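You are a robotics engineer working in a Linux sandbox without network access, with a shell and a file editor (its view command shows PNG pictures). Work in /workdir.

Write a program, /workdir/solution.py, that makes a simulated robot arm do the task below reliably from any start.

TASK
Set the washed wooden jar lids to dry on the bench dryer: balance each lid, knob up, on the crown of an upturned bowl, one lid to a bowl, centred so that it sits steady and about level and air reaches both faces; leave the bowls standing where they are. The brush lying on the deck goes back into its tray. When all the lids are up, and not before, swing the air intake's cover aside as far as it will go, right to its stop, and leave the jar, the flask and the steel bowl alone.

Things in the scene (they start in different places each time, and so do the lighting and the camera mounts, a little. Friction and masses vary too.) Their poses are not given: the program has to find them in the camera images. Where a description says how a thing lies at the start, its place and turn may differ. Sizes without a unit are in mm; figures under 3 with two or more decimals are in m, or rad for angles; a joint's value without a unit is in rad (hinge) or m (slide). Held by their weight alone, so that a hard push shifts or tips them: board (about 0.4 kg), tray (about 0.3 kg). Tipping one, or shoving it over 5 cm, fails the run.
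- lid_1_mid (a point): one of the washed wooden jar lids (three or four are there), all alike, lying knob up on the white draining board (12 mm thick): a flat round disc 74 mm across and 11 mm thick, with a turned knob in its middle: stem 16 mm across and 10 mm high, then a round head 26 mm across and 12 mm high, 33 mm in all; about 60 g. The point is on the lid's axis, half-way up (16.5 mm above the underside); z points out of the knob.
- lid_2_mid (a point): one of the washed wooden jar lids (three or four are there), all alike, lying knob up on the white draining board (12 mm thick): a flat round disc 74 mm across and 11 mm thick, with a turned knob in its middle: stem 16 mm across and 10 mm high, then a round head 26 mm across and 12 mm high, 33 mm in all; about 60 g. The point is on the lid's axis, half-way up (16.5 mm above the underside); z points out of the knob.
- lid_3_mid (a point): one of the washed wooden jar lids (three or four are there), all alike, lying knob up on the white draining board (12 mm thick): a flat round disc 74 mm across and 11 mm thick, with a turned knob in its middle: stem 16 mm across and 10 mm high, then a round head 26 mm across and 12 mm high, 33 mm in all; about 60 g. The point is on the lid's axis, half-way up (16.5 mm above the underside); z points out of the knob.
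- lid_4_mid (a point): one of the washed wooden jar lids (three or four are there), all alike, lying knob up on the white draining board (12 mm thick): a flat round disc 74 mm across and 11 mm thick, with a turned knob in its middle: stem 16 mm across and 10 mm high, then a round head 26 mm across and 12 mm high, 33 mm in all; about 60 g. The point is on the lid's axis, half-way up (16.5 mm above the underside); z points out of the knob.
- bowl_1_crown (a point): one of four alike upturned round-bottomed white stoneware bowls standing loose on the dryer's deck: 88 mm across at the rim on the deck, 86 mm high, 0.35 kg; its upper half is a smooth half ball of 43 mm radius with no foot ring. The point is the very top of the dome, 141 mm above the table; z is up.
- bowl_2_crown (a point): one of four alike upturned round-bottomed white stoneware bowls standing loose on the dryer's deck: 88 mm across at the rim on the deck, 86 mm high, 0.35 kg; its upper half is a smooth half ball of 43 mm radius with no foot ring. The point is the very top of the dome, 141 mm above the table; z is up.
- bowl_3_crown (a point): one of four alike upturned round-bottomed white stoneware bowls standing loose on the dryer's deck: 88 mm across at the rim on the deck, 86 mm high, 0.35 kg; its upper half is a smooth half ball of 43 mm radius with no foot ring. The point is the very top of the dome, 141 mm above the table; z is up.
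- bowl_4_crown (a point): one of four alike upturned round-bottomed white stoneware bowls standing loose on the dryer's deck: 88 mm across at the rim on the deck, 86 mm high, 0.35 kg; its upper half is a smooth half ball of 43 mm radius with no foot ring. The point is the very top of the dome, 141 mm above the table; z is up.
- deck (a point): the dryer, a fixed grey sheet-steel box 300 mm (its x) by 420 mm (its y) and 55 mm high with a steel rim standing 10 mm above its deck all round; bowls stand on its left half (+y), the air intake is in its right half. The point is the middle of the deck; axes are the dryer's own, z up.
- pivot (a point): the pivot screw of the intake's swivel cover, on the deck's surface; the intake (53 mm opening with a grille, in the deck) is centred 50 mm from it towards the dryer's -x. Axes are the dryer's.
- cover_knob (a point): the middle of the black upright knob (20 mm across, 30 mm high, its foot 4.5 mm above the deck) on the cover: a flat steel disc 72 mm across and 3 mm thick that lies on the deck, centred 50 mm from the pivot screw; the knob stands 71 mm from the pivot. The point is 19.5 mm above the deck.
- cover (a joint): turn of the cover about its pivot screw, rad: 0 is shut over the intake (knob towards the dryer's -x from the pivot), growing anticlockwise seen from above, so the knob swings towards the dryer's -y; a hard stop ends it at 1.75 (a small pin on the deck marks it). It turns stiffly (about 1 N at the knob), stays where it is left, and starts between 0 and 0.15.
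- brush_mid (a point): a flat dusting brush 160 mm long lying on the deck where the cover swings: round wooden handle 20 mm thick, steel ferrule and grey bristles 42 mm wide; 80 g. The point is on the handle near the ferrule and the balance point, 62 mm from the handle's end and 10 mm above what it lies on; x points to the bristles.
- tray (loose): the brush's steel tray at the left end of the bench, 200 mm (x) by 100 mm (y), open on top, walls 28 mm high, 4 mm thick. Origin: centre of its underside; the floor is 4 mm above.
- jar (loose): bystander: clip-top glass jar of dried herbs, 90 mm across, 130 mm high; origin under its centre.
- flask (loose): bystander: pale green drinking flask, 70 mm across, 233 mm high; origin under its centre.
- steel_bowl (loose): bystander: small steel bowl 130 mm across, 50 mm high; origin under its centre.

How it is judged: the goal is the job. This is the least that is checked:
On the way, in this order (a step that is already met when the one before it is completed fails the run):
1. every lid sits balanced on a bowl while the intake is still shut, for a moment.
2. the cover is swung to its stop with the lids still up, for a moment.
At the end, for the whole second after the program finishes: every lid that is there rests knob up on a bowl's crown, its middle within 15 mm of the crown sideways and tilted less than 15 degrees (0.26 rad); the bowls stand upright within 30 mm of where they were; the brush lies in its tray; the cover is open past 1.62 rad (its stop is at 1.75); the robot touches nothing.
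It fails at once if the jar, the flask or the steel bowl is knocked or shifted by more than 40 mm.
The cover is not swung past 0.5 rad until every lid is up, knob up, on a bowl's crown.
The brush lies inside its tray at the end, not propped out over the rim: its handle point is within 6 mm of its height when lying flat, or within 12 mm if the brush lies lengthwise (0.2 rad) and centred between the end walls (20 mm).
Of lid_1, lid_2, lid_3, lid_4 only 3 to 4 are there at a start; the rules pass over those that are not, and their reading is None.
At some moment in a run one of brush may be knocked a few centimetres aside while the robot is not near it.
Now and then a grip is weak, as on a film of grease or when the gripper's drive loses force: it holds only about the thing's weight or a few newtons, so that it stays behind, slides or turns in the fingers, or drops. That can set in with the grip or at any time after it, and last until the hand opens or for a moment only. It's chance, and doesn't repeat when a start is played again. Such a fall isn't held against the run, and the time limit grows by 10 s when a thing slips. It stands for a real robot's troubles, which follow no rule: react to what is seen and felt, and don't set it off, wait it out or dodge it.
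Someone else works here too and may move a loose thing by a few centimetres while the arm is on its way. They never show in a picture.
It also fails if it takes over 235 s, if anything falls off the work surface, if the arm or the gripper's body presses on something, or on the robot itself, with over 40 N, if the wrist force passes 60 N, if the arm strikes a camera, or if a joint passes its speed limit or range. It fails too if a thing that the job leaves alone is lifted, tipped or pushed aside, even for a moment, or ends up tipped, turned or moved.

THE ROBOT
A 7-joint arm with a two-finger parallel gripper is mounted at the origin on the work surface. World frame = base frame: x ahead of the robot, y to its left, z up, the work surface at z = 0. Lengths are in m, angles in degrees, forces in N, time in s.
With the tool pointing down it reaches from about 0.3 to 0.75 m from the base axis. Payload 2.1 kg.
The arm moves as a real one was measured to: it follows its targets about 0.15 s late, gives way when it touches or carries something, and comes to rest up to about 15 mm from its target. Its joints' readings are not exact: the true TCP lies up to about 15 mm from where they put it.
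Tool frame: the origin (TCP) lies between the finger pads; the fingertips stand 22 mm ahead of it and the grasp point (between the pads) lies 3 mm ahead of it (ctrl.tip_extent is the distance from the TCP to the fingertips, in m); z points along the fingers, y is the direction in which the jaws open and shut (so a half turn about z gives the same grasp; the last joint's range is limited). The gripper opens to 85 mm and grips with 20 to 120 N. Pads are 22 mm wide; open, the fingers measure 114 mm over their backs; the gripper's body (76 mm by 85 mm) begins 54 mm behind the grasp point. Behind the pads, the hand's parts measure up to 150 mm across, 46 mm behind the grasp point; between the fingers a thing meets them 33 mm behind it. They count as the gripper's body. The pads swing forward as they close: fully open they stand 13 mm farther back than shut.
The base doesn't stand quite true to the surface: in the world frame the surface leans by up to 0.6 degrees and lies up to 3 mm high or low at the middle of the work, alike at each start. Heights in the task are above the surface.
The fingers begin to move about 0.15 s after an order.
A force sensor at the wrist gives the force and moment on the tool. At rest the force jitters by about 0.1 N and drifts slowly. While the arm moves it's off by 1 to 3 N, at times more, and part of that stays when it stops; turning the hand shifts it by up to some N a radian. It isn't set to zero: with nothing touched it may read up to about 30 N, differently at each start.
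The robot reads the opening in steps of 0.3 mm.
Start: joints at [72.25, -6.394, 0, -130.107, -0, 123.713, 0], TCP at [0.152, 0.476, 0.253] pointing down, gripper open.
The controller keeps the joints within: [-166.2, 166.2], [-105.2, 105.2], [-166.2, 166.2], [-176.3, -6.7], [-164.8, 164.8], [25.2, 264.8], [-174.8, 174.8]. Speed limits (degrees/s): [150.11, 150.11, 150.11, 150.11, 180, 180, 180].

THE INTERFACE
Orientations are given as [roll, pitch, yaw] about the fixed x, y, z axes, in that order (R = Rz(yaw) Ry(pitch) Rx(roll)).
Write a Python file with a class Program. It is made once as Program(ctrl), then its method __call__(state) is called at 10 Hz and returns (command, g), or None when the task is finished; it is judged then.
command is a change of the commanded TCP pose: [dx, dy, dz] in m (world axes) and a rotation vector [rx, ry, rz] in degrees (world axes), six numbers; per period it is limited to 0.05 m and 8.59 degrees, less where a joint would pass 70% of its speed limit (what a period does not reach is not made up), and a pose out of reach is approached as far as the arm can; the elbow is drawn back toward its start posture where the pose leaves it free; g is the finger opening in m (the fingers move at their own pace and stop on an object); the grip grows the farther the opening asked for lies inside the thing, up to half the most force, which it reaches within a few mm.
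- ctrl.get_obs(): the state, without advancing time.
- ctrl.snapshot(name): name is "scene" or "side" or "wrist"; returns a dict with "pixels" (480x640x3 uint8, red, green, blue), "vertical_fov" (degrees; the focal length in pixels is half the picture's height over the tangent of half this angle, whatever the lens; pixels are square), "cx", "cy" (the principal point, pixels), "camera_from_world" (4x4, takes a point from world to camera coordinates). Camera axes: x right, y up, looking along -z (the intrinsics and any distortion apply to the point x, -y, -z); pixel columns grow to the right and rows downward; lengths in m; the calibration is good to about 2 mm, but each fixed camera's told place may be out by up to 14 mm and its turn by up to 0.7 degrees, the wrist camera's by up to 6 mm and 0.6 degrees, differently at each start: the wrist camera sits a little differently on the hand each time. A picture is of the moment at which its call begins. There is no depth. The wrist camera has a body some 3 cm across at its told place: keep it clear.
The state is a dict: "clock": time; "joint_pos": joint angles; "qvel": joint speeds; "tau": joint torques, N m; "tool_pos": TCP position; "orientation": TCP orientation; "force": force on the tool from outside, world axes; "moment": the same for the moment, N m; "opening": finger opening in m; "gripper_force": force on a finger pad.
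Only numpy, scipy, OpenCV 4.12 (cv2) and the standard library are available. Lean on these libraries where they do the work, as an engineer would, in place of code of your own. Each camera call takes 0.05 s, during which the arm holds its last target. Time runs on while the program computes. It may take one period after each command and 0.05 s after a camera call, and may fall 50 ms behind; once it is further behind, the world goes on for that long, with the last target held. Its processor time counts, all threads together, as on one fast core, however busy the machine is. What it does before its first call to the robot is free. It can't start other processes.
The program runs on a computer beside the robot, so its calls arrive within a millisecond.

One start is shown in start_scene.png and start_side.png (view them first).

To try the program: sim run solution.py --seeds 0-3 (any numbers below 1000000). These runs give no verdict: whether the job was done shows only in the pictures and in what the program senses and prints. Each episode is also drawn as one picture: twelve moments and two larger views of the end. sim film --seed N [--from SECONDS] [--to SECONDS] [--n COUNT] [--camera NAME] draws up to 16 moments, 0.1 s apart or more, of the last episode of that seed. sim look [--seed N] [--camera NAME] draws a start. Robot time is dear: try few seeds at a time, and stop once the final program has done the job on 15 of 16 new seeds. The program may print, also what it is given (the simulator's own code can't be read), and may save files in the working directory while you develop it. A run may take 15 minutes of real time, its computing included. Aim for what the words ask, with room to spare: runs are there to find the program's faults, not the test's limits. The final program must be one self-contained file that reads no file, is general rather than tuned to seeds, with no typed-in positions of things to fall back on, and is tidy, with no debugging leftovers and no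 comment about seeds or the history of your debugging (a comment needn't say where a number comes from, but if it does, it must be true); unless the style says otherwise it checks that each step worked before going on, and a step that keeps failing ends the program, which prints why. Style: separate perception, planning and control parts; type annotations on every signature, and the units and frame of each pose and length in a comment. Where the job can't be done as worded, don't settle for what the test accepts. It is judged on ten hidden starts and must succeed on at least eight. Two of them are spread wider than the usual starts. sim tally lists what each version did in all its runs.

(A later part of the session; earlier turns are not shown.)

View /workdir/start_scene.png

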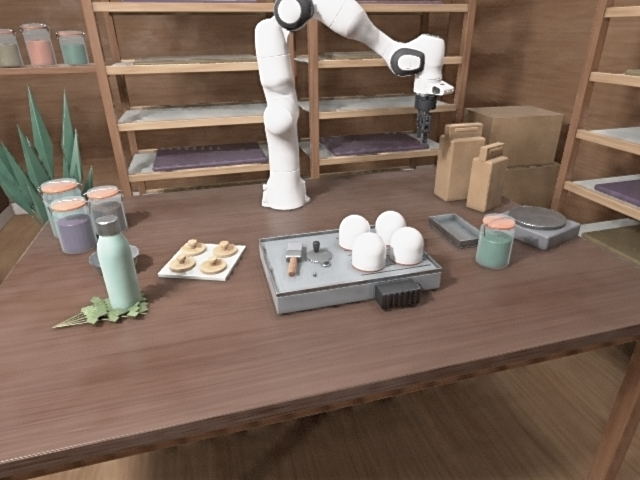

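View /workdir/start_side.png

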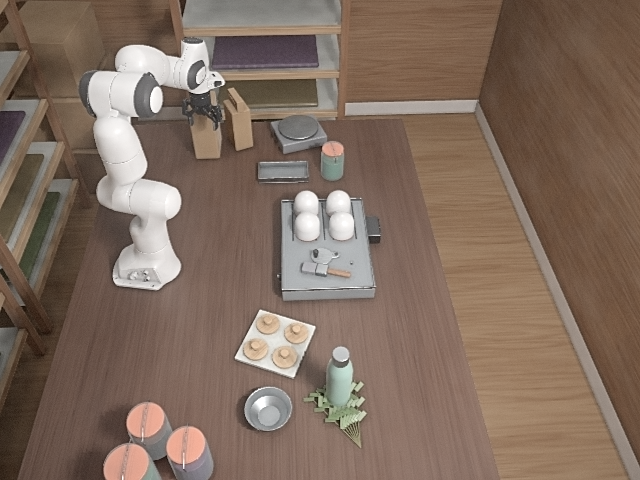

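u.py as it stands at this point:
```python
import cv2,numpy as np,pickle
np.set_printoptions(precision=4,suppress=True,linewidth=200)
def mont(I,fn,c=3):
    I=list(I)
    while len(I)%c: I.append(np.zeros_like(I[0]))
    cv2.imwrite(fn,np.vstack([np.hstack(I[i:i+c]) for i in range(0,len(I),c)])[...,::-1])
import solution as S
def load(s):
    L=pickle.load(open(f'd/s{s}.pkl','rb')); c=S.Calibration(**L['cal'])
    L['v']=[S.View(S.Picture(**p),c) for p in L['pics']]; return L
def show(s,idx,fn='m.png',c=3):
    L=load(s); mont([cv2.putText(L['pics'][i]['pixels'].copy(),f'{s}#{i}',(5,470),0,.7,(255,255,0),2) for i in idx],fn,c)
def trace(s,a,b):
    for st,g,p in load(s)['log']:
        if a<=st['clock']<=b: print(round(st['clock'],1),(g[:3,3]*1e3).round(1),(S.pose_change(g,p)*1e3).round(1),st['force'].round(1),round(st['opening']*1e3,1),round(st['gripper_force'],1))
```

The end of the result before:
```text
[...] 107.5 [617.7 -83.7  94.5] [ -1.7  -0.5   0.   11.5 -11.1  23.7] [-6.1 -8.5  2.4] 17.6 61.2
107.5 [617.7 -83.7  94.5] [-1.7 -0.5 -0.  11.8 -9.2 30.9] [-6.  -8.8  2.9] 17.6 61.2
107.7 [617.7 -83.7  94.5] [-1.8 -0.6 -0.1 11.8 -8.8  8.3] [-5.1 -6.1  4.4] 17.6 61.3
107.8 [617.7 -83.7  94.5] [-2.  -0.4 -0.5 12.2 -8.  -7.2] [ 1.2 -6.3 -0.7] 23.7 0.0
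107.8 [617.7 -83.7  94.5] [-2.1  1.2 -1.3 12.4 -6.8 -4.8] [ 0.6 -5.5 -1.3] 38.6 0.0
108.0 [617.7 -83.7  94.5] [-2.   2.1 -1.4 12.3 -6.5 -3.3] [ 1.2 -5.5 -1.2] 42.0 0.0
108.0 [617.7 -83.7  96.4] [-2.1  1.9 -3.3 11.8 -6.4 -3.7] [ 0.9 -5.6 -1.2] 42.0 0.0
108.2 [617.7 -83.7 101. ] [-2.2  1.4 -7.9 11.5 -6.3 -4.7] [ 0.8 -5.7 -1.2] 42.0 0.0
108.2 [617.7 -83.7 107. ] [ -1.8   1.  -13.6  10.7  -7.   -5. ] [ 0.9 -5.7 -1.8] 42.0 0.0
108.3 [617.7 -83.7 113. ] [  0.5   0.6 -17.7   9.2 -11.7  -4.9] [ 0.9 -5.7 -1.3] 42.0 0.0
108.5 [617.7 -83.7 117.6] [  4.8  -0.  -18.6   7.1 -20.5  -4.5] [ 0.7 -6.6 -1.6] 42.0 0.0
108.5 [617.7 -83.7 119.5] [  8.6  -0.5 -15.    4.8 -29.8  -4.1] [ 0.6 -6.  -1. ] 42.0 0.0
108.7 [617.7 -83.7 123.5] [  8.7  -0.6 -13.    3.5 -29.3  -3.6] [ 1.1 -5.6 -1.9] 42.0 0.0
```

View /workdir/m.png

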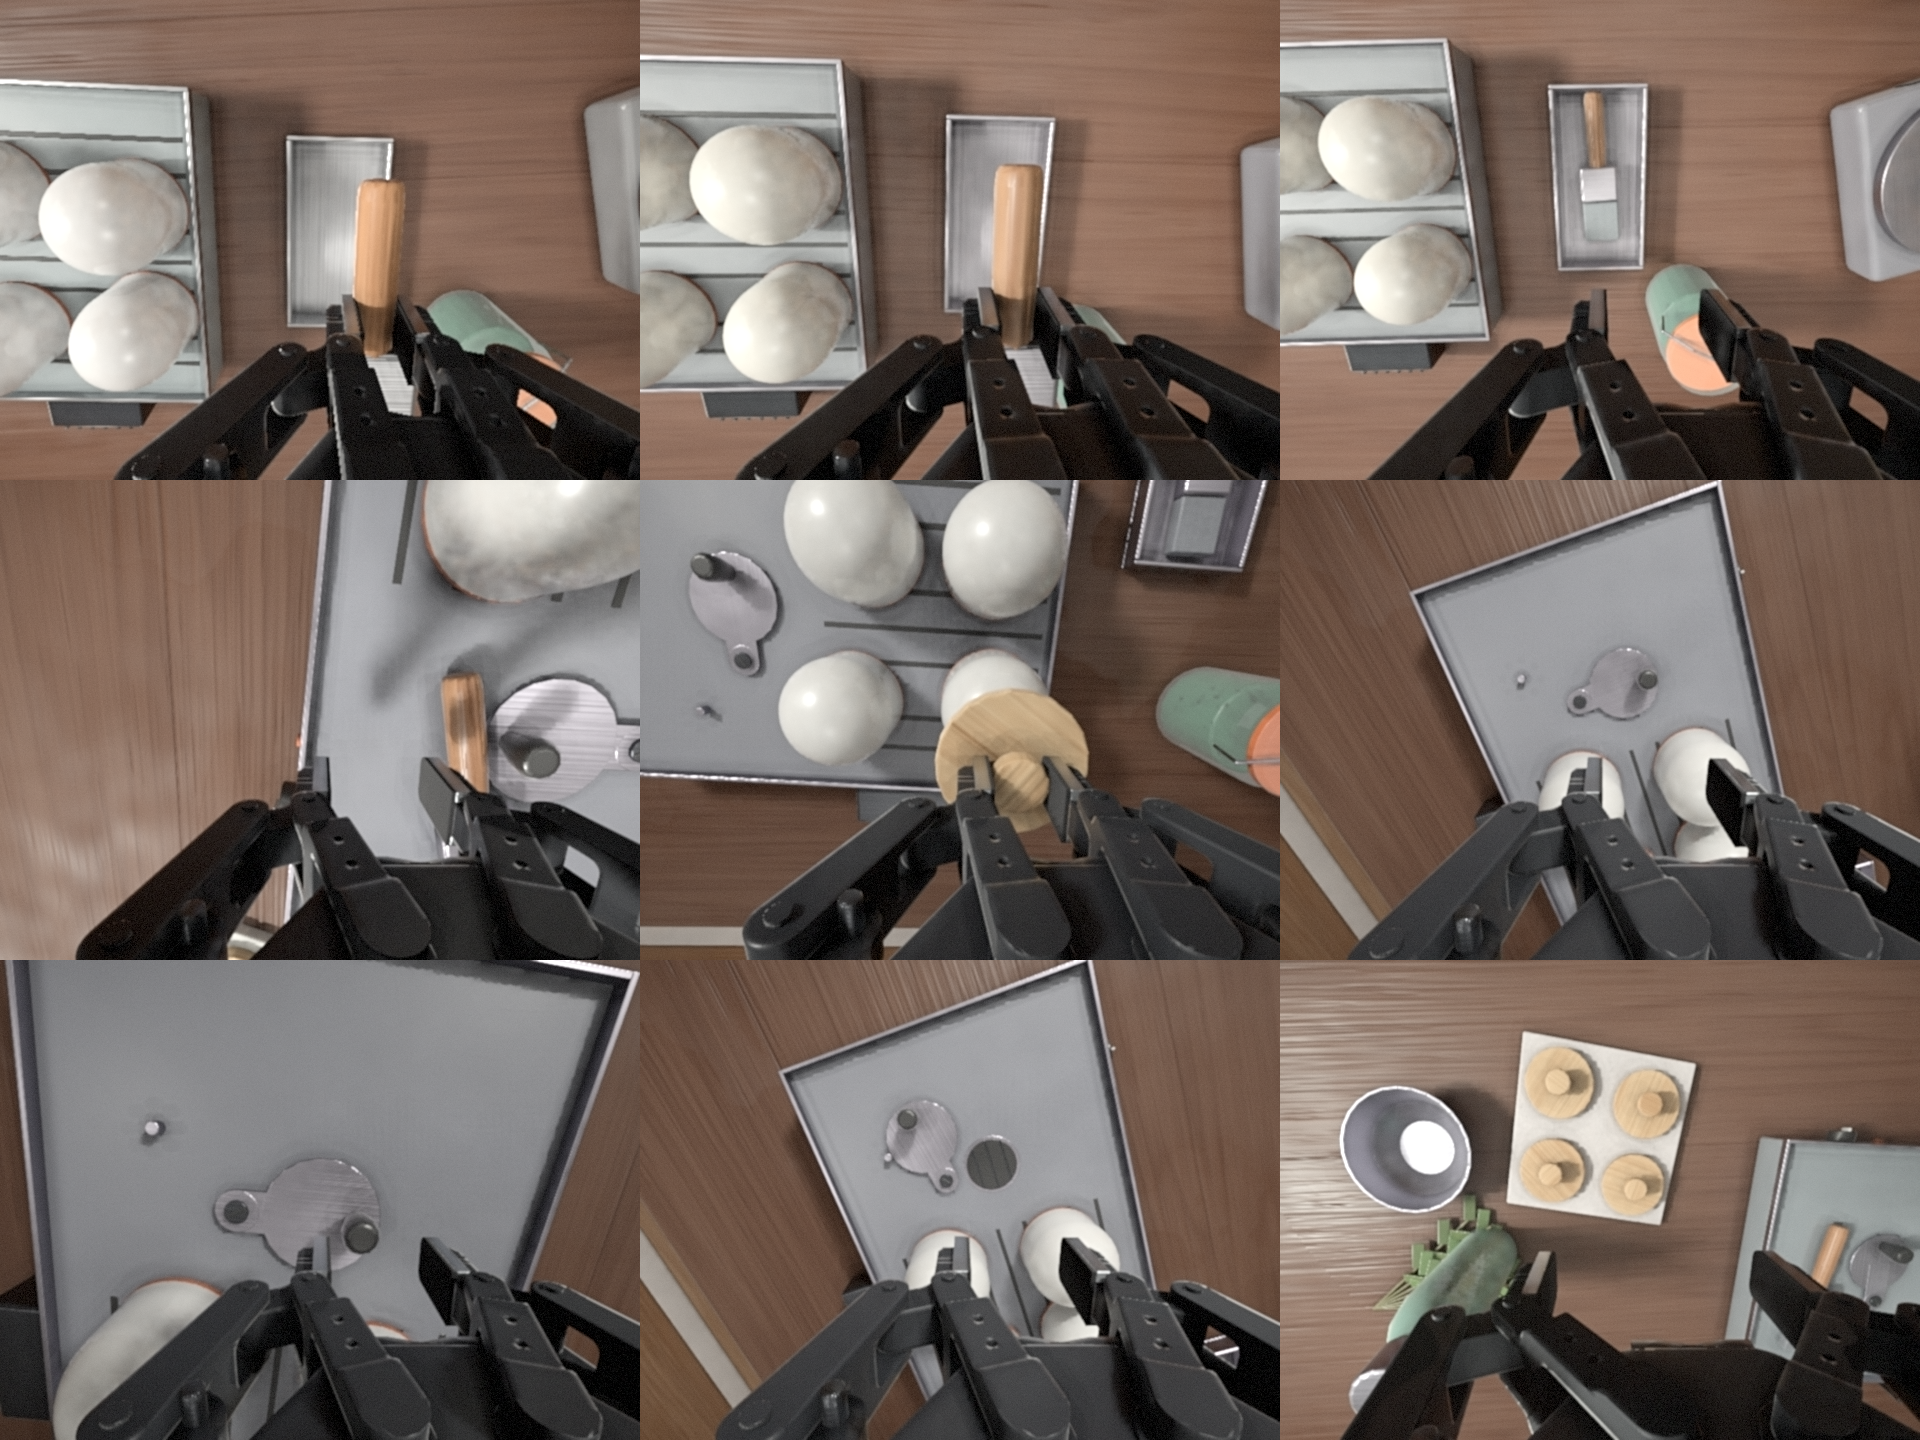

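```bash
cd /workdir; tail -n +36 d/s2.txt | grep -v fit_bowl | cut -c1-200; python3 -c "
from u import *
I=[]
for s,i in[(2,16),(2,20),(3,28),(4,19),(2,0),(3,1)]:
    v=load(s)['v'][i];I+=[v.picture.pixels,np.dstack([v.lid_wood*255,np.clip(v.yellowness*1200+30,0,255),v.clear*80]).astype(np.uint8)]
mont(I,'m.png',4)
for s in ['1a',2,3,4,5]:
    L=load(s);v=L['v'][7];hsv=cv2.cvtColor(cv2.blur(v.picture.pixels,(5,5)),cv2.COLOR_RGB2HSV)
    for l in S.find_level_lids(v,.012)[:2]:
        u=v.project(l+[.025,0,.011]).astype(int);print(s,hsv[u[1],u[0]],v.yellowness[u[1],u[0]],v.greenness[u[1],u[0]],end=' | ')
    print(np.percentile(hsv[:40].reshape(-1,3),[50,99],axis=0).tolist(),np.percentile(v.yellowness[:40],[50,99]),np.percentile(v.greenness[:40],[1,50,99]),v.picture.mount[:3,3],v.picture.focal)
"
```

View /workdir/m.png

```text
33.0 #12 find_brush Brush(placement=([0.5564, 0.3559, 6.2177]), z=(0.016196401654905046)) 0.03s
33.0 #12 locate_brush -> Brush(placement=([0.5564, 0.3559, 6.2177]), z=(0.016196401654905046)) | at [0.5771 0.3799 0.2768] err [  1.1   0.3  -3.2   5.1 -19.6 -10.5] open 0.042
33.0 #12 stow_brush -> None | at [0.5771 0.3799 0.2768] err [  1.1   0.3  -3.2   5.1 -19.6 -10.5] open 0.042
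36.7 #13 find_level_lids [([ 0.4042, -0.441 ,  0.012 ]), ([ 0.3226, -0.3869,  0.012 ]), ([ 0.3864, -0.3092,  0.012 ])] 0.02s
36.7 #13 locate_loose_lid -> Lid(centre=([ 0.3864, -0.3092,  0.012 ]), axis=([0., 0., 1.])) | at [ 0.4124 -0.3553  0.2819] err [-0.3  2.1 -0.1 -6.  16.2  0.2] open 0.042
38.8 #14 fit_level_lid Fit(params=([ 0.3868, -0.3092,  0.0119]), seen=0.75, support=0.6111111111111112) 0.00s d=[ 0.3  0.1 -0.1]
40.7 #14 approach -> 0.0 | at [ 0.3865 -0.3088  0.0495] err [ 0.1  0.4  0.5  3.5 -3.3 -2.5] open 0.0481
41.2 #14 grip -> True | at [ 0.3873 -0.309   0.0488] err [ 0.8  0.2 -0.2  4.2 -6.7 -3.4] open 0.0234
41.2 #14 pick -> True | at [ 0.3873 -0.309   0.0488] err [ 0.8  0.2 -0.2  4.2 -6.7 -3.4] open 0.0234
45.0 #15 fit_level_lid Fit(params=([0.6097, 0.1716, 0.1973]), seen=0.4722222222222222, support=0.8823529411764706) 0.00s d=[0.1 1.2 0. ]
47.2 #15 approach -> 0.003417380670064807 | at [0.6069 0.1717 0.1813] err [  0.4   0.2  -0.1  -3.9   0.3 -15. ] open 0.0234
48.2 #15 carry_lid -> True | at [0.6114 0.1728 0.1979] err [  4.8   1.3  -8.5   5.  -26.8 -17.5] open 0.0481
50.0 #16 find_level_lids [([0.6062, 0.1731, 0.141 ])] 0.02s
50.0 #16 inspect_bowls -> [] | at [0.593  0.1379 0.3387] err [-2.3 -0.2  0.7 -4.3 -7.1 -3.2] open 0.0481
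52.7 #17 find_level_lids [([ 0.404 , -0.4413,  0.012 ]), ([ 0.3226, -0.3871,  0.012 ])] 0.02s
52.7 #17 locate_loose_lid -> Lid(centre=([ 0.3226, -0.3871,  0.012 ]), axis=([0., 0., 1.])) | at [ 0.4077 -0.3547  0.282 ] err [-4.9  2.7  0.   7.2 29.8  2.1] open 0.0481
55.0 #18 fit_level_lid Fit(params=([ 0.3224, -0.3877,  0.0119]), seen=0.8055555555555556, support=0.5862068965517241) 0.01s d=[-0.2 -0.6 -0.1]
56.9 #18 approach -> 0.0 | at [ 0.3228 -0.3866  0.0497] err [ 0.2  0.5  0.7  3.5 -4.8 -1.4] open 0.0481
57.4 #18 grip -> True | at [ 0.3234 -0.3869  0.0488] err [ 0.8  0.3 -0.2  3.5 -8.6 -2.5] open 0.0234
57.4 #18 pick -> True | at [ 0.3234 -0.3869  0.0488] err [ 0.8  0.3 -0.2  3.5 -8.6 -2.5] open 0.0234
61.4 #19 fit_level_lid Fit(params=([0.5067, 0.1783, 0.1973]), seen=0.4722222222222222, support=0.8823529411764706) 0.00s d=[-0.6  1.3  0. ]
64.4 #19 approach -> -0.0023806747739151257 | at [0.5052 0.1762 0.1755] err [-0.5 -0.7 -0.  -5.1 -4.2  0.4] open 0.0234
65.4 #19 carry_lid -> True | at [0.5138 0.1787 0.1896] err [  8.1   1.7 -10.9  -0.7 -33.9   0.9] open 0.0481
67.3 #20 find_level_lids [([0.6061, 0.1731, 0.141 ]), ([0.5042, 0.1773, 0.141 ])] 0.02s
67.3 #20 inspect_bowls -> [] | at [0.5947 0.1378 0.3365] err [ -0.8  -0.2  -1.5  -7.9 -15.7 -18.8] open 0.0481
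67.3 #20 set_lids -> None | at [0.5947 0.1378 0.3365] err [ -0.8  -0.2  -1.5  -7.9 -15.7 -18.8] open 0.0481
69.3 #21 find_cover [ 0.5709 -0.0446  3.2078] 0.01s
73.1 #22 approach -> 0.0 | at [ 0.4998 -0.0492  0.0952] err [-0.2  0.1  0.7  1.5 -0.4  3.5] open 0.042
73.6 #22 grip -> True | at [ 0.4997 -0.0492  0.0941] err [-0.3  0.1 -0.4  2.1 -1.1  3.1] open 0.0176
73.6 #22 pick -> True | at [ 0.4997 -0.0492  0.0941] err [-0.3  0.1 -0.4  2.1 -1.1  3.1] open 0.0176
76.7 #22 swing_cover -> False | at [ 0.5401 -0.1047  0.1109] err [  6.7   0.2  -8.6   8.4 -20.3  -6.5] open 0.042
79.8 #23 find_cover [ 0.5706 -0.045   4.1151] 0.01s
83.8 #24 approach -> 0.0 | at [ 0.5303 -0.1037  0.0951] err [-0.4 -0.1  0.6  2.1 -0.8 -1.5] open 0.042
84.3 #24 grip -> True | at [ 0.5308 -0.1041  0.0941] err [ 0.1 -0.4 -0.4  1.6 -2.5 -2. ] open 0.0176
84.3 #24 pick -> True | at [ 0.5308 -0.1041  0.0941] err [ 0.1 -0.4 -0.4  1.6 -2.5 -2. ] open 0.0176
88.3 #24 swing_cover -> False | at [ 0.5882 -0.1172  0.1074] err [  8.6  -1.8 -12.1  -9.9 -27.1  -3.8] open 0.042
90.5 #25 find_cover [ 0.5709 -0.0449  4.8155] 0.01s
90.5 #25 open_cover -> None | at [ 0.5324 -0.033   0.2785] err [-0.8 -0.4 -1.5 -4.9  7.9  9.8] open 0.042
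92.6 #26 find_steel_box [ 0.5678  0.3462 -0.0707] 0.13s
92.6 #26 find_brush Brush(placement=([0.5816, 0.3353, 6.2765]), z=(0.016227919282095993)) 0.03s
92.6 #26 locate_brush -> Brush(placement=([0.5816, 0.3353, 6.2765]), z=(0.016227919282095993)) | at [0.6068 0.3677 0.2807] err [-1.4 -0.9  0.7 16.1 -7.4 -5.7] open 0.042
92.6 #26 stow_brush -> None | at [0.6068 0.3677 0.2807] err [-1.4 -0.9  0.7 16.1 -7.4 -5.7] open 0.042
92.6 #26 run -> None | at [0.6068 0.3677 0.2807] err [-1.4 -0.9  0.7 16.1 -7.4 -5.7] open 0.042
1a [ 17  88 199] 0.12365127 -0.078947365 | 1a [ 18  80 214] 0.11635747 -0.06633907 | [[12.0, 60.0, 105.0], [95.0, 75.0, 143.0]] [0.0515 0.0668] [-0.0989 -0.0741  0.0246] [-0.0691  0.0222 -0.1205] 334.01870956031235
2 [ 16  94 211] 0.13171777 -0.09 | 2 [ 17  85 223] 0.117536925 -0.077294685 | [[10.0, 91.0, 109.0], [30.0, 107.0, 128.0]] [0.0795 0.0965] [-0.1553 -0.1256 -0.008 ] [-0.0691  0.0222 -0.1205] 334.01870956031235
3 [ 17  82 235] 0.114399485 -0.07349666 | 3 [ 17  80 233] 0.112759225 -0.069977425 | [[10.0, 89.0, 128.0], [11.0, 98.0, 148.0]] [0.0802 0.0907] [-0.1401 -0.123  -0.0801] [-0.0691  0.0222 -0.1205] 334.01870956031235
4 [ 17  79 225] 0.109629594 -0.07192575 | 4 [ 18  74 227] 0.10387938 -0.06481481 | [[11.0, 84.0, 131.0], [12.0, 98.0, 154.0]] [0.0786 0.0939] [-0.1354 -0.112  -0.0683] [-0.0691  0.0222 -0.1205] 334.01870956031235
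5 [ 17  76 208] 0.10729285 -0.067669176 | 5 [ 18  71 222] 0.10134785 -0.05854801 | [[11.0, 87.0, 115.0], [12.0, 103.0, 165.0]] [0.0791 0.0998] [-0.1463 -0.1171 -0.0414] [-0.0691  0.0222 -0.1205] 334.01870956031235
```

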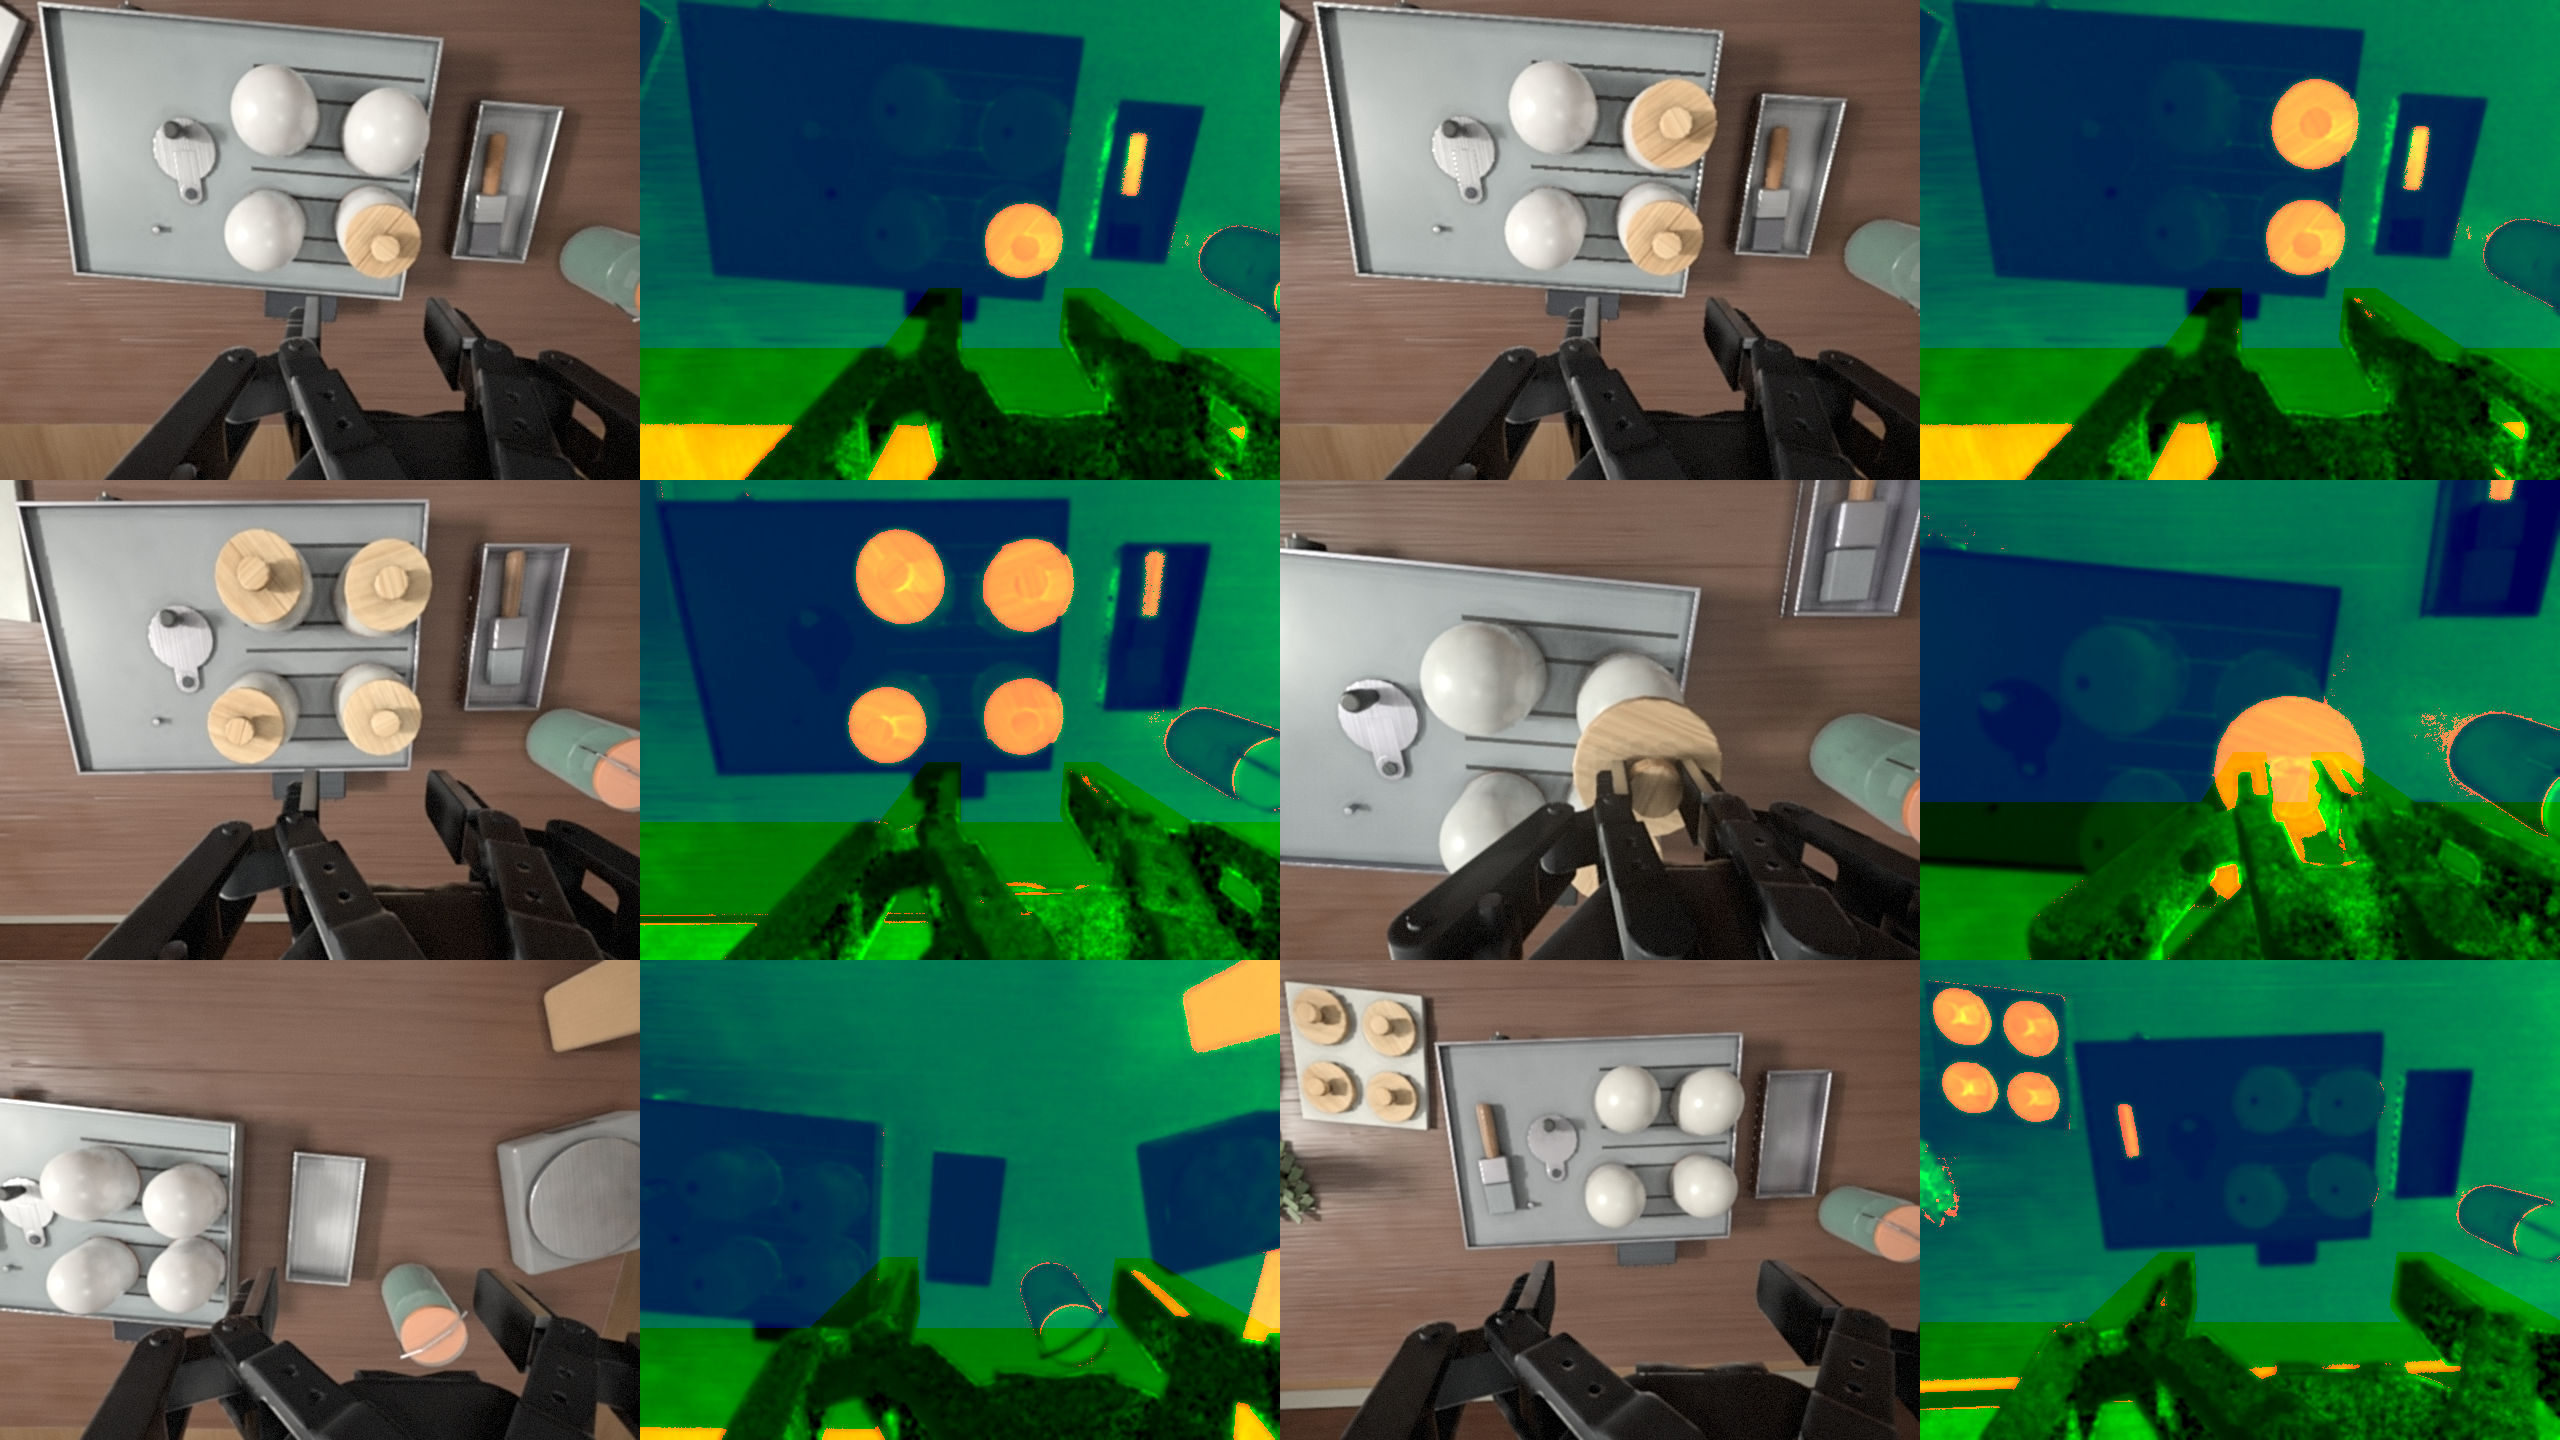

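```bash
cd /workdir; grep -n "#7\|#20" d/s2.txt | cut -c1-250; python3 -c "
from u import *
L=load(2);print(L['job'],S.lid_spots(L['v'][20],.141))"; grep -n "def set_lids" -A48 solution.py
```

```text
4:14.8 #7 find_bowls [([0.5143, 0.1613, 0.098 ]), ([0.4918, 0.0479, 0.098 ]), ([0.6163, 0.1554, 0.098 ]), ([0.6197, 0.0301, 0.098 ])] 0.02s
5:14.8 #7 find_bowls [([0.5116, 0.1748, 0.098 ]), ([0.4921, 0.0597, 0.098 ]), ([0.616 , 0.1695, 0.098 ]), ([0.6212, 0.0428, 0.098 ])] 0.03s
6:14.8 #7 find_bowls [([0.5173, 0.1672, 0.098 ]), ([0.6214, 0.1602, 0.098 ]), ([0.496 , 0.0511, 0.098 ]), ([0.6251, 0.0321, 0.098 ])] 0.03s
7:14.8 #7 find_bowls [([0.5147, 0.1656, 0.098 ]), ([0.6175, 0.1602, 0.098 ]), ([0.4932, 0.0515, 0.098 ]), ([0.6215, 0.0335, 0.098 ])] 0.04s
8:14.8 #7 find_bowls [([0.5095, 0.1574, 0.098 ]), ([0.611, 0.152, 0.098]), ([0.4887, 0.045 , 0.098 ]), ([0.6142, 0.0284, 0.098 ])] 0.04s
9:14.8 #7 find_bowls [([0.5236, 0.1649, 0.098 ]), ([0.6337, 0.0279, 0.098 ]), ([0.502 , 0.0487, 0.098 ])] 0.05s
10:14.8 #7 find_level_lids [([ 0.4004, -0.4536,  0.012 ]), ([ 0.382 , -0.3211,  0.012 ]), ([ 0.3181, -0.3992,  0.012 ])] 0.03s
11:14.8 #7 find_level_lids [([ 0.3998, -0.4629,  0.012 ]), ([ 0.3177, -0.4076,  0.012 ]), ([ 0.3828, -0.3284,  0.012 ])] 0.03s
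12:14.8 #7 find_level_lids [([ 0.325 , -0.4119,  0.012 ]), ([ 0.3913, -0.3317,  0.012 ])] 0.02s
13:14.8 #7 calibrate (Calibration(joint_offsets=([-0.0035,  0.0002,  0.0104, -0.0057,  0.0287, -0.0003, -0.003 ]), base=([[ 1.    , -0.    ,  0.0069,  0.    ],       [-0.    ,  1.    ,  0.0022,  0.    ],       [-0.0069, -0.0022,  1.    ,  0.0017],   
14:14.8 #7 find_steel_box [ 0.5412  0.0176 -0.0821] 0.25s
15:14.8 #7 find_steel_box [ 0.5489  0.3551 -0.0684] 0.11s
16:14.8 #7 find_level_lids [([ 0.3864, -0.3096,  0.012 ]), ([ 0.404 , -0.4414,  0.012 ]), ([ 0.3226, -0.3873,  0.012 ])] 0.03s
17:14.8 #7 find_level_lids [([ 0.4043, -0.4415,  0.012 ]), ([ 0.3227, -0.3874,  0.012 ]), ([ 0.3868, -0.3087,  0.012 ])] 0.02s
18:14.8 #7 find_bowls [([0.5047, 0.1786, 0.098 ]), ([0.6067, 0.1726, 0.098 ]), ([0.4841, 0.065 , 0.098 ]), ([0.6103, 0.0483, 0.098 ])] 0.04s
19:14.8 #7 find_bowls [([0.5045, 0.1785, 0.098 ]), ([0.4843, 0.0649, 0.098 ]), ([0.6066, 0.1724, 0.098 ]), ([0.6102, 0.0481, 0.098 ])] 0.03s
20:14.8 #7 find_bowls [([0.5047, 0.1786, 0.098 ]), ([0.6065, 0.1724, 0.098 ]), ([0.6103, 0.0481, 0.098 ]), ([0.484 , 0.0648, 0.098 ])] 0.04s
21:14.8 #7 find_bowls [([0.5046, 0.1785, 0.098 ]), ([0.6069, 0.1727, 0.098 ]), ([0.484 , 0.0647, 0.098 ]), ([0.6101, 0.048 , 0.098 ])] 0.03s
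22:14.8 #7 find_bowls [([0.5052, 0.1787, 0.098 ]), ([0.4837, 0.0651, 0.098 ]), ([0.6067, 0.1731, 0.098 ]), ([0.6106, 0.0481, 0.098 ])] 0.03s
23:14.8 #7 find_flask None 0.01s
65:67.3 #20 find_level_lids [([0.6061, 0.1731, 0.141 ]), ([0.5042, 0.1773, 0.141 ])] 0.02s
66:67.3 #20 fit_bowl Fit(params=([0.5999, 0.1762, 0.098 ]), seen=0.4777777777777778, support=0.5116279069767442) 0.00s d=[-6.8  3.6  0. ]
67:67.3 #20 fit_bowl Fit(params=([0.5051, 0.1783, 0.098 ]), seen=0.0, support=0.0) 0.00s d=[0. 0. 0.]
68:67.3 #20 fit_bowl Fit(params=([0.6105, 0.0483, 0.098 ]), seen=1.0, support=0.8444444444444444) 0.00s d=[-0.   0.1 -0. ]
69:67.3 #20 fit_bowl Fit(params=([0.4842, 0.065 , 0.098 ]), seen=1.0, support=0.9777777777777777) 0.00s d=[-0.  0. -0.]
70:67.3 #20 inspect_bowls -> [] | at [0.5947 0.1378 0.3365] err [ -0.8  -0.2  -1.5  -7.9 -15.7 -18.8] open 0.0481
71:67.3 #20 set_lids -> None | at [0.5947 0.1378 0.3365] err [ -0.8  -0.2  -1.5  -7.9 -15.7 -18.8] open 0.0481
{'deck': array([ 0.5412,  0.0176, -0.0821]), 'tray': array([ 0.5678,  0.3462, -0.0707]), 'cover': array([ 0.5709, -0.0449,  4.8155]), 'board': array([ 0.371 , -0.3794,  0.012 ]), 'bowls': [array([0.6067, 0.1726, 0.098 ]), array([0.5051, 0.1783, 0.098 ]), array([0.6105, 0.0483, 0.098 ]), array([0.4842, 0.065 , 0.098 ])]} [array([0.6059, 0.1713, 0.141 ]), array([0.5039, 0.1743, 0.141 ]), array([0.6059, 0.1233, 0.141 ]), array([0.6059, 0.0753, 0.141 ]), array([0.6059, 0.0273, 0.141 ]), array([ 0.6059, -0.0207,  0.141 ]), array([ 0.6059, -0.0687,  0.141 ]), array([ 0.6059, -0.1167,  0.141 ]), array([ 0.6059, -0.1647,  0.141 ]), array([ 0.6059, -0.2127,  0.141 ])]
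1001:    def set_lids(self) -> Steps:
1002-        """Balance every lid on a bowl of its own."""
1003-        for _ in range(self.lid_count + 8):
1004-            if len(self.capped) < self.lid_count:
1005-                lid = yield from self.locate_loose_lid()
1006-                index = min(set(range(len(self.bowls))) - self.capped)
1007-                if not (yield from self.carry_lid(lid, index)):
1008-                    continue
1009-            for index, lid in (yield from self.inspect_bowls()):
1010-                yield from self.carry_lid(lid, index)
1011-                break
1012-            else:
1013-                if len(self.capped) >= self.lid_count:
1014-                    return
1015-        raise StepFailed(f"only {len(self.capped)} of {self.lid_count} lids could be balanced")
1016-
1017-    def locate_loose_lid(self) -> Steps:
1018-        view = yield from self.look_from(viewpoint(self.board, 0.39))
1019-        lids = find_level_lids(view, BOARD_Z)
1020-        if not lids:
1021-            raise StepFailed("a lid is missing")
1022-        return Lid(max(lids, key=lambda lid: lid[1]), UP)
1023-
1024-    def inspect_bowls(self) -> Steps:
1025-        """Note which bowls carry a lid; return (bowl index, lid) for the lids that sit off centre."""
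1026-        view = yield from self.look_from(viewpoint(np.mean(self.bowls, axis=0), 0.36))
1027-        lids = find_level_lids(view, CROWN_Z)
1028-        self.capped, askew = set(), []
1029-        for index, bowl in enumerate(self.bowls):
1030-            fit = fit_bowl(view, bowl)
1031-            if fit.good(0.7, 0.55):
1032-                self.bowls[index] = bowl = at_height(fit.params, DOME_Z)
1033-            if any(flat_distance(spot, bowl) < 0.025 for spot in lid_spots(view, CROWN_Z)):
1034-                self.capped.add(index)
1035-            for lid in lids:
1036-                if flat_distance(lid, bowl) < 0.025:
1037-                    if flat_distance(lid, bowl) > CENTRED:
1038-                        askew.append((index, Lid(lid, unit(lid - bowl))))
1039-        return askew
1040-
1041-    def carry_lid(self, lid: Lid, index: int) -> Steps:
1042-        """One try at balancing a lid on a bowl; True if it was let go on the crown."""
1043-        arm, width = self.arm, 2 * LID_HEAD_RADIUS
1044-
1045-        def still_there(view: View) -> bool:
1046-            fit = fit_level_lid(view, lid.centre)
1047-            return fit.good(0.2, 0.5) and flat_distance(fit.params, lid.centre) < 0.004
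1048-
1049-        def lost() -> bool:
```

```bash
cd /workdir; grep "#1[012] " d/s2.txt d/s3.txt | cut -c1-150; python3 -c "
from u import *
trace(2,26.6,28.2);print();trace(3,25.2,26.2);print();trace(2,46.4,47.6)"
```

```text
d/s2.txt:21.1 #10 find_brush None 0.02s
d/s2.txt:22.9 #10 approach -> 0.0 | at [ 0.4932 -0.1219  0.0805] err [-0.3  0.1  0.3 -5.   2.2 -5.2] open 0.042
d/s2.txt:23.4 #10 grip -> True | at [ 0.4939 -0.1219  0.08  ] err [ 0.4  0.1 -0.3 -5.4 -0.7 -2.2] open 0.0169
d/s2.txt:23.4 #10 pick -> True | at [ 0.4939 -0.1219  0.08  ] err [ 0.4  0.1 -0.3 -5.4 -0.7 -2.2] open 0.0169
d/s2.txt:26.8 #11 find_steel_box [ 0.5508  0.3563 -0.0695] 0.12s
d/s2.txt:30.2 #11 approach -> -0.0020000000000000018 | at [0.5346 0.3574 0.0284] err [ -0.2  -0.    1.4  -2.3  -2.2 -13.6] open 0.0169
d/s2.txt:30.8 #11 carry_brush -> None | at [0.5348 0.3576 0.0278] err [ -0.1   0.2   0.8  -1.9  -3.2 -18.8] open 0.042
d/s2.txt:33.0 #12 find_steel_box [ 0.5669  0.3466 -0.0714] 0.13s
d/s2.txt:33.0 #12 find_brush Brush(placement=([0.5564, 0.3559, 6.2177]), z=(0.016196401654905046)) 0.03s
d/s2.txt:33.0 #12 locate_brush -> Brush(placement=([0.5564, 0.3559, 6.2177]), z=(0.016196401654905046)) | at [0.5771 0.3799 0.2768] err [  1.1   0.3  
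d/s2.txt:33.0 #12 stow_brush -> None | at [0.5771 0.3799 0.2768] err [  1.1   0.3  -3.2   5.1 -19.6 -10.5] open 0.042
d/s3.txt:21.0 #10 find_brush None 0.03s
d/s3.txt:22.8 #10 approach -> 0.0 | at [ 0.5293 -0.1399  0.0817] err [ 0.1  0.1  0.5 -3.6  1.4  2.4] open 0.042
d/s3.txt:23.3 #10 grip -> True | at [ 0.5297 -0.1397  0.0814] err [ 0.5  0.3  0.2 -2.3 -0.9  1.8] open 0.0166
d/s3.txt:23.3 #10 pick -> True | at [ 0.5297 -0.1397  0.0814] err [ 0.5  0.3  0.2 -2.3 -0.9  1.8] open 0.0166
d/s3.txt:26.6 #11 find_steel_box [0.5125 0.3522 0.0039] 0.11s
d/s3.txt:30.0 #11 approach -> -0.0020000000000000018 | at [0.4969 0.3526 0.0284] err [  0.4   0.4   1.4  -3.6  -2.7 -11.3] open 0.0186
d/s3.txt:30.5 #11 carry_brush -> None | at [0.497  0.3528 0.0278] err [  0.5   0.6   0.8  -2.9  -3.1 -17.9] open 0.042
d/s3.txt:32.8 #12 find_steel_box [0.5107 0.3524 0.0016] 0.13s
d/s3.txt:32.8 #12 find_brush Brush(placement=([0.4965, 0.3499, 6.3238]), z=(0.014031164099867694)) 0.02s
d/s3.txt:32.8 #12 locate_brush -> Brush(placement=([0.4965, 0.3499, 6.3238]), z=(0.014031164099867694)) | at [0.5393 0.3754 0.2769] err [  1.    0.7  
d/s3.txt:32.8 #12 stow_brush -> None | at [0.5393 0.3754 0.2769] err [  1.    0.7  -3.1   3.7 -20.6 -12.6] open 0.042
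26.6 [532.9 356.2 235. ] [ -4.9   5.8  -2.3  38.5 -19.5  31.1] [-0.6 -1.4 -7.7] 16.9 58.6
26.7 [532.9 356.2 235. ] [ -2.4   6.   -2.7  34.5 -16.5  28.2] [-1.  -1.8 -7.9] 16.9 58.6
26.8 [532.9 356.2 231.1] [  0.4   2.8   1.9  28.5 -14.3  22.4] [-0.8 -2.4 -7.8] 16.9 58.6
27.1 [533.1 356.3 220.5] [  2.4  -0.6  14.8  19.2 -11.9  17.1] [-0.7 -2.  -7.6] 16.9 58.6
27.1 [533.2 356.4 204.7] [  1.5  -0.7  29.5  15.9 -10.1  15.8] [-0.8 -2.1 -7.4] 16.9 58.6
27.2 [533.5 356.6 185.1] [ 0.5 -1.1 43.9 10.4 -4.  13.1] [-0.4 -1.9 -7.3] 16.9 58.6
27.4 [533.7 356.7 163.3] [-1.9 -2.4 53.9  0.2 11.9 10.6] [-1.1 -1.4 -6.8] 16.9 58.6
27.4 [534.  356.9 140.7] [-3.9 -3.7 58.2 -7.9 26.9  8.5] [-2.  -1.9 -7.9] 16.9 58.6
27.6 [534.2 357.  118.9] [ -4.2  -4.2  57.3 -10.2  32.4   6.8] [-1.1 -2.5 -7.5] 16.9 58.6
27.6 [534.5 357.2  99.3] [ -4.2  -4.5  52.6 -10.9  34.5   5.6] [-1.8 -3.  -8.3] 16.9 58.6
27.8 [534.7 357.3  83.5] [ -4.4  -4.6  45.1 -10.9  35.1   4.9] [-1.  -1.1 -7.9] 16.9 58.6
27.9 [534.8 357.4  72.9] [ -4.3  -4.4  34.8 -10.4  34.9   4.5] [-1.8 -2.6 -8.4] 16.9 58.6
27.9 [534.8 357.4  69. ] [-4.  -4.  20.9 -9.7 34.3  4.4] [-0.5 -1.5 -8.4] 16.9 58.6
28.1 [534.8 357.4  66.5] [-3.6 -3.6 10.  -8.8 33.3  4.3] [-1.1 -3.3 -8.8] 16.9 58.6
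28.1 [534.8 357.4  61.5] [-3.2 -3.4  7.1 -8.6 31.2  4.5] [-1.1 -2.6 -8.8] 16.9 58.6

25.2 [519.6  77.  235. ] [ 11.7 -82.6  -4.2   6.2 -10.8  62.6] [ 3.3 -0.6 -1.4] 18.6 13.0
25.3 [517.9 114.1 235. ] [ 10.1 -84.2  -3.4   6.1 -10.8  64.6] [ 2.8 -0.6  0.9] 18.6 13.0
25.4 [516.3 150.9 235. ] [  8.1 -83.9  -3.    6.4 -11.   65.6] [1.9 0.2 0.3] 18.6 13.0
25.5 [514.7 186.4 235. ] [  3.7 -82.1  -3.1   7.1 -10.4  65.4] [ 3.2 -0.9 -0.3] 18.6 13.0
25.6 [513.2 219.8 235. ] [ -1.5 -79.   -1.8   8.9 -12.9  63.6] [ 3.  -1.1  0.1] 18.6 12.9
25.7 [511.9 250.4 235. ] [ -4.8 -73.6   0.7  14.8 -18.3  60.3] [ 1.6 -0.1 -0.4] 18.6 12.9
25.8 [510.7 277.3 235. ] [ -6.4 -65.8   2.2  23.3 -22.3  56.5] [ 2.6 -0.7  0.3] 18.6 12.9
25.9 [509.7 299.6 235. ] [ -6.7 -56.6   2.1  28.4 -25.5  53. ] [ 2.6 -0.8 -0.3] 18.6 12.9
26.0 [508.9 316.6 235. ] [ -6.1 -45.2   1.   32.8 -28.5  49.3] [ 2.5  0.5 -1.7] 18.6 12.9
26.1 [508.5 327.4 235. ] [ -5.3 -31.3  -0.2  36.7 -30.5  45.2] [ 2.5  1.3 -1.1] 18.6 12.9

46.4 [606.6 171.5 186. ] [  1.1  -0.2   4.1 -13.7   9.8   0.3] [-1.2 -2.6 -7.4] 23.4 58.8
46.5 [606.6 171.5 184.8] [  1.    0.1   3.5 -11.5   7.4  -1.8] [-0.8 -2.3 -7.9] 23.4 58.8
46.6 [606.6 171.5 183.8] [ 0.8  0.3  2.9 -9.6  5.6 -4. ] [-1.  -2.5 -7.8] 25.8 5.7
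46.7 [606.6 171.5 182.9] [ 0.6  0.4  2.3 -8.   4.2 -6.2] [-1.1 -2.2 -7.6] 23.4 58.8
46.8 [606.6 171.5 182. ] [ 0.5  0.4  2.  -6.7  3.1 -8.4] [-1.  -2.2 -7.5] 23.4 58.8
46.9 [606.6 171.5 181.1] [  0.4   0.3   1.9  -5.6   2.2 -10.3] [-0.3 -2.4 -7.7] 23.4 58.8
47.0 [606.6 171.5 180.2] [  0.3   0.3   2.   -4.8   1.4 -12.1] [-0.5 -2.1 -7.4] 23.4 58.8
47.1 [606.6 171.5 181.4] [  0.2   0.2   0.   -4.2   0.8 -13.7] [-1.3 -2.2 -5.7] 23.4 58.9
47.2 [606.6 171.5 181.4] [  0.4   0.2  -0.1  -3.9   0.3 -15. ] [-1.7 -2.4 -4.4] 23.4 58.9
47.3 [606.6 171.5 181.4] [  0.4   0.2  -0.1  -3.7   0.3 -16.2] [-1.7 -2.5 -4.5] 23.4 59.0
47.4 [606.6 171.5 181.4] [  0.4   0.2  -0.2  -3.7   0.1 -17.3] [-1.  -2.3 -6.8] 29.2 0.0
47.5 [606.6 171.5 181.4] [  0.6   0.4  -0.2  -3.5  -0.7 -18.2] [-0.8 -2.3 -6.7] 44.1 0.0
```

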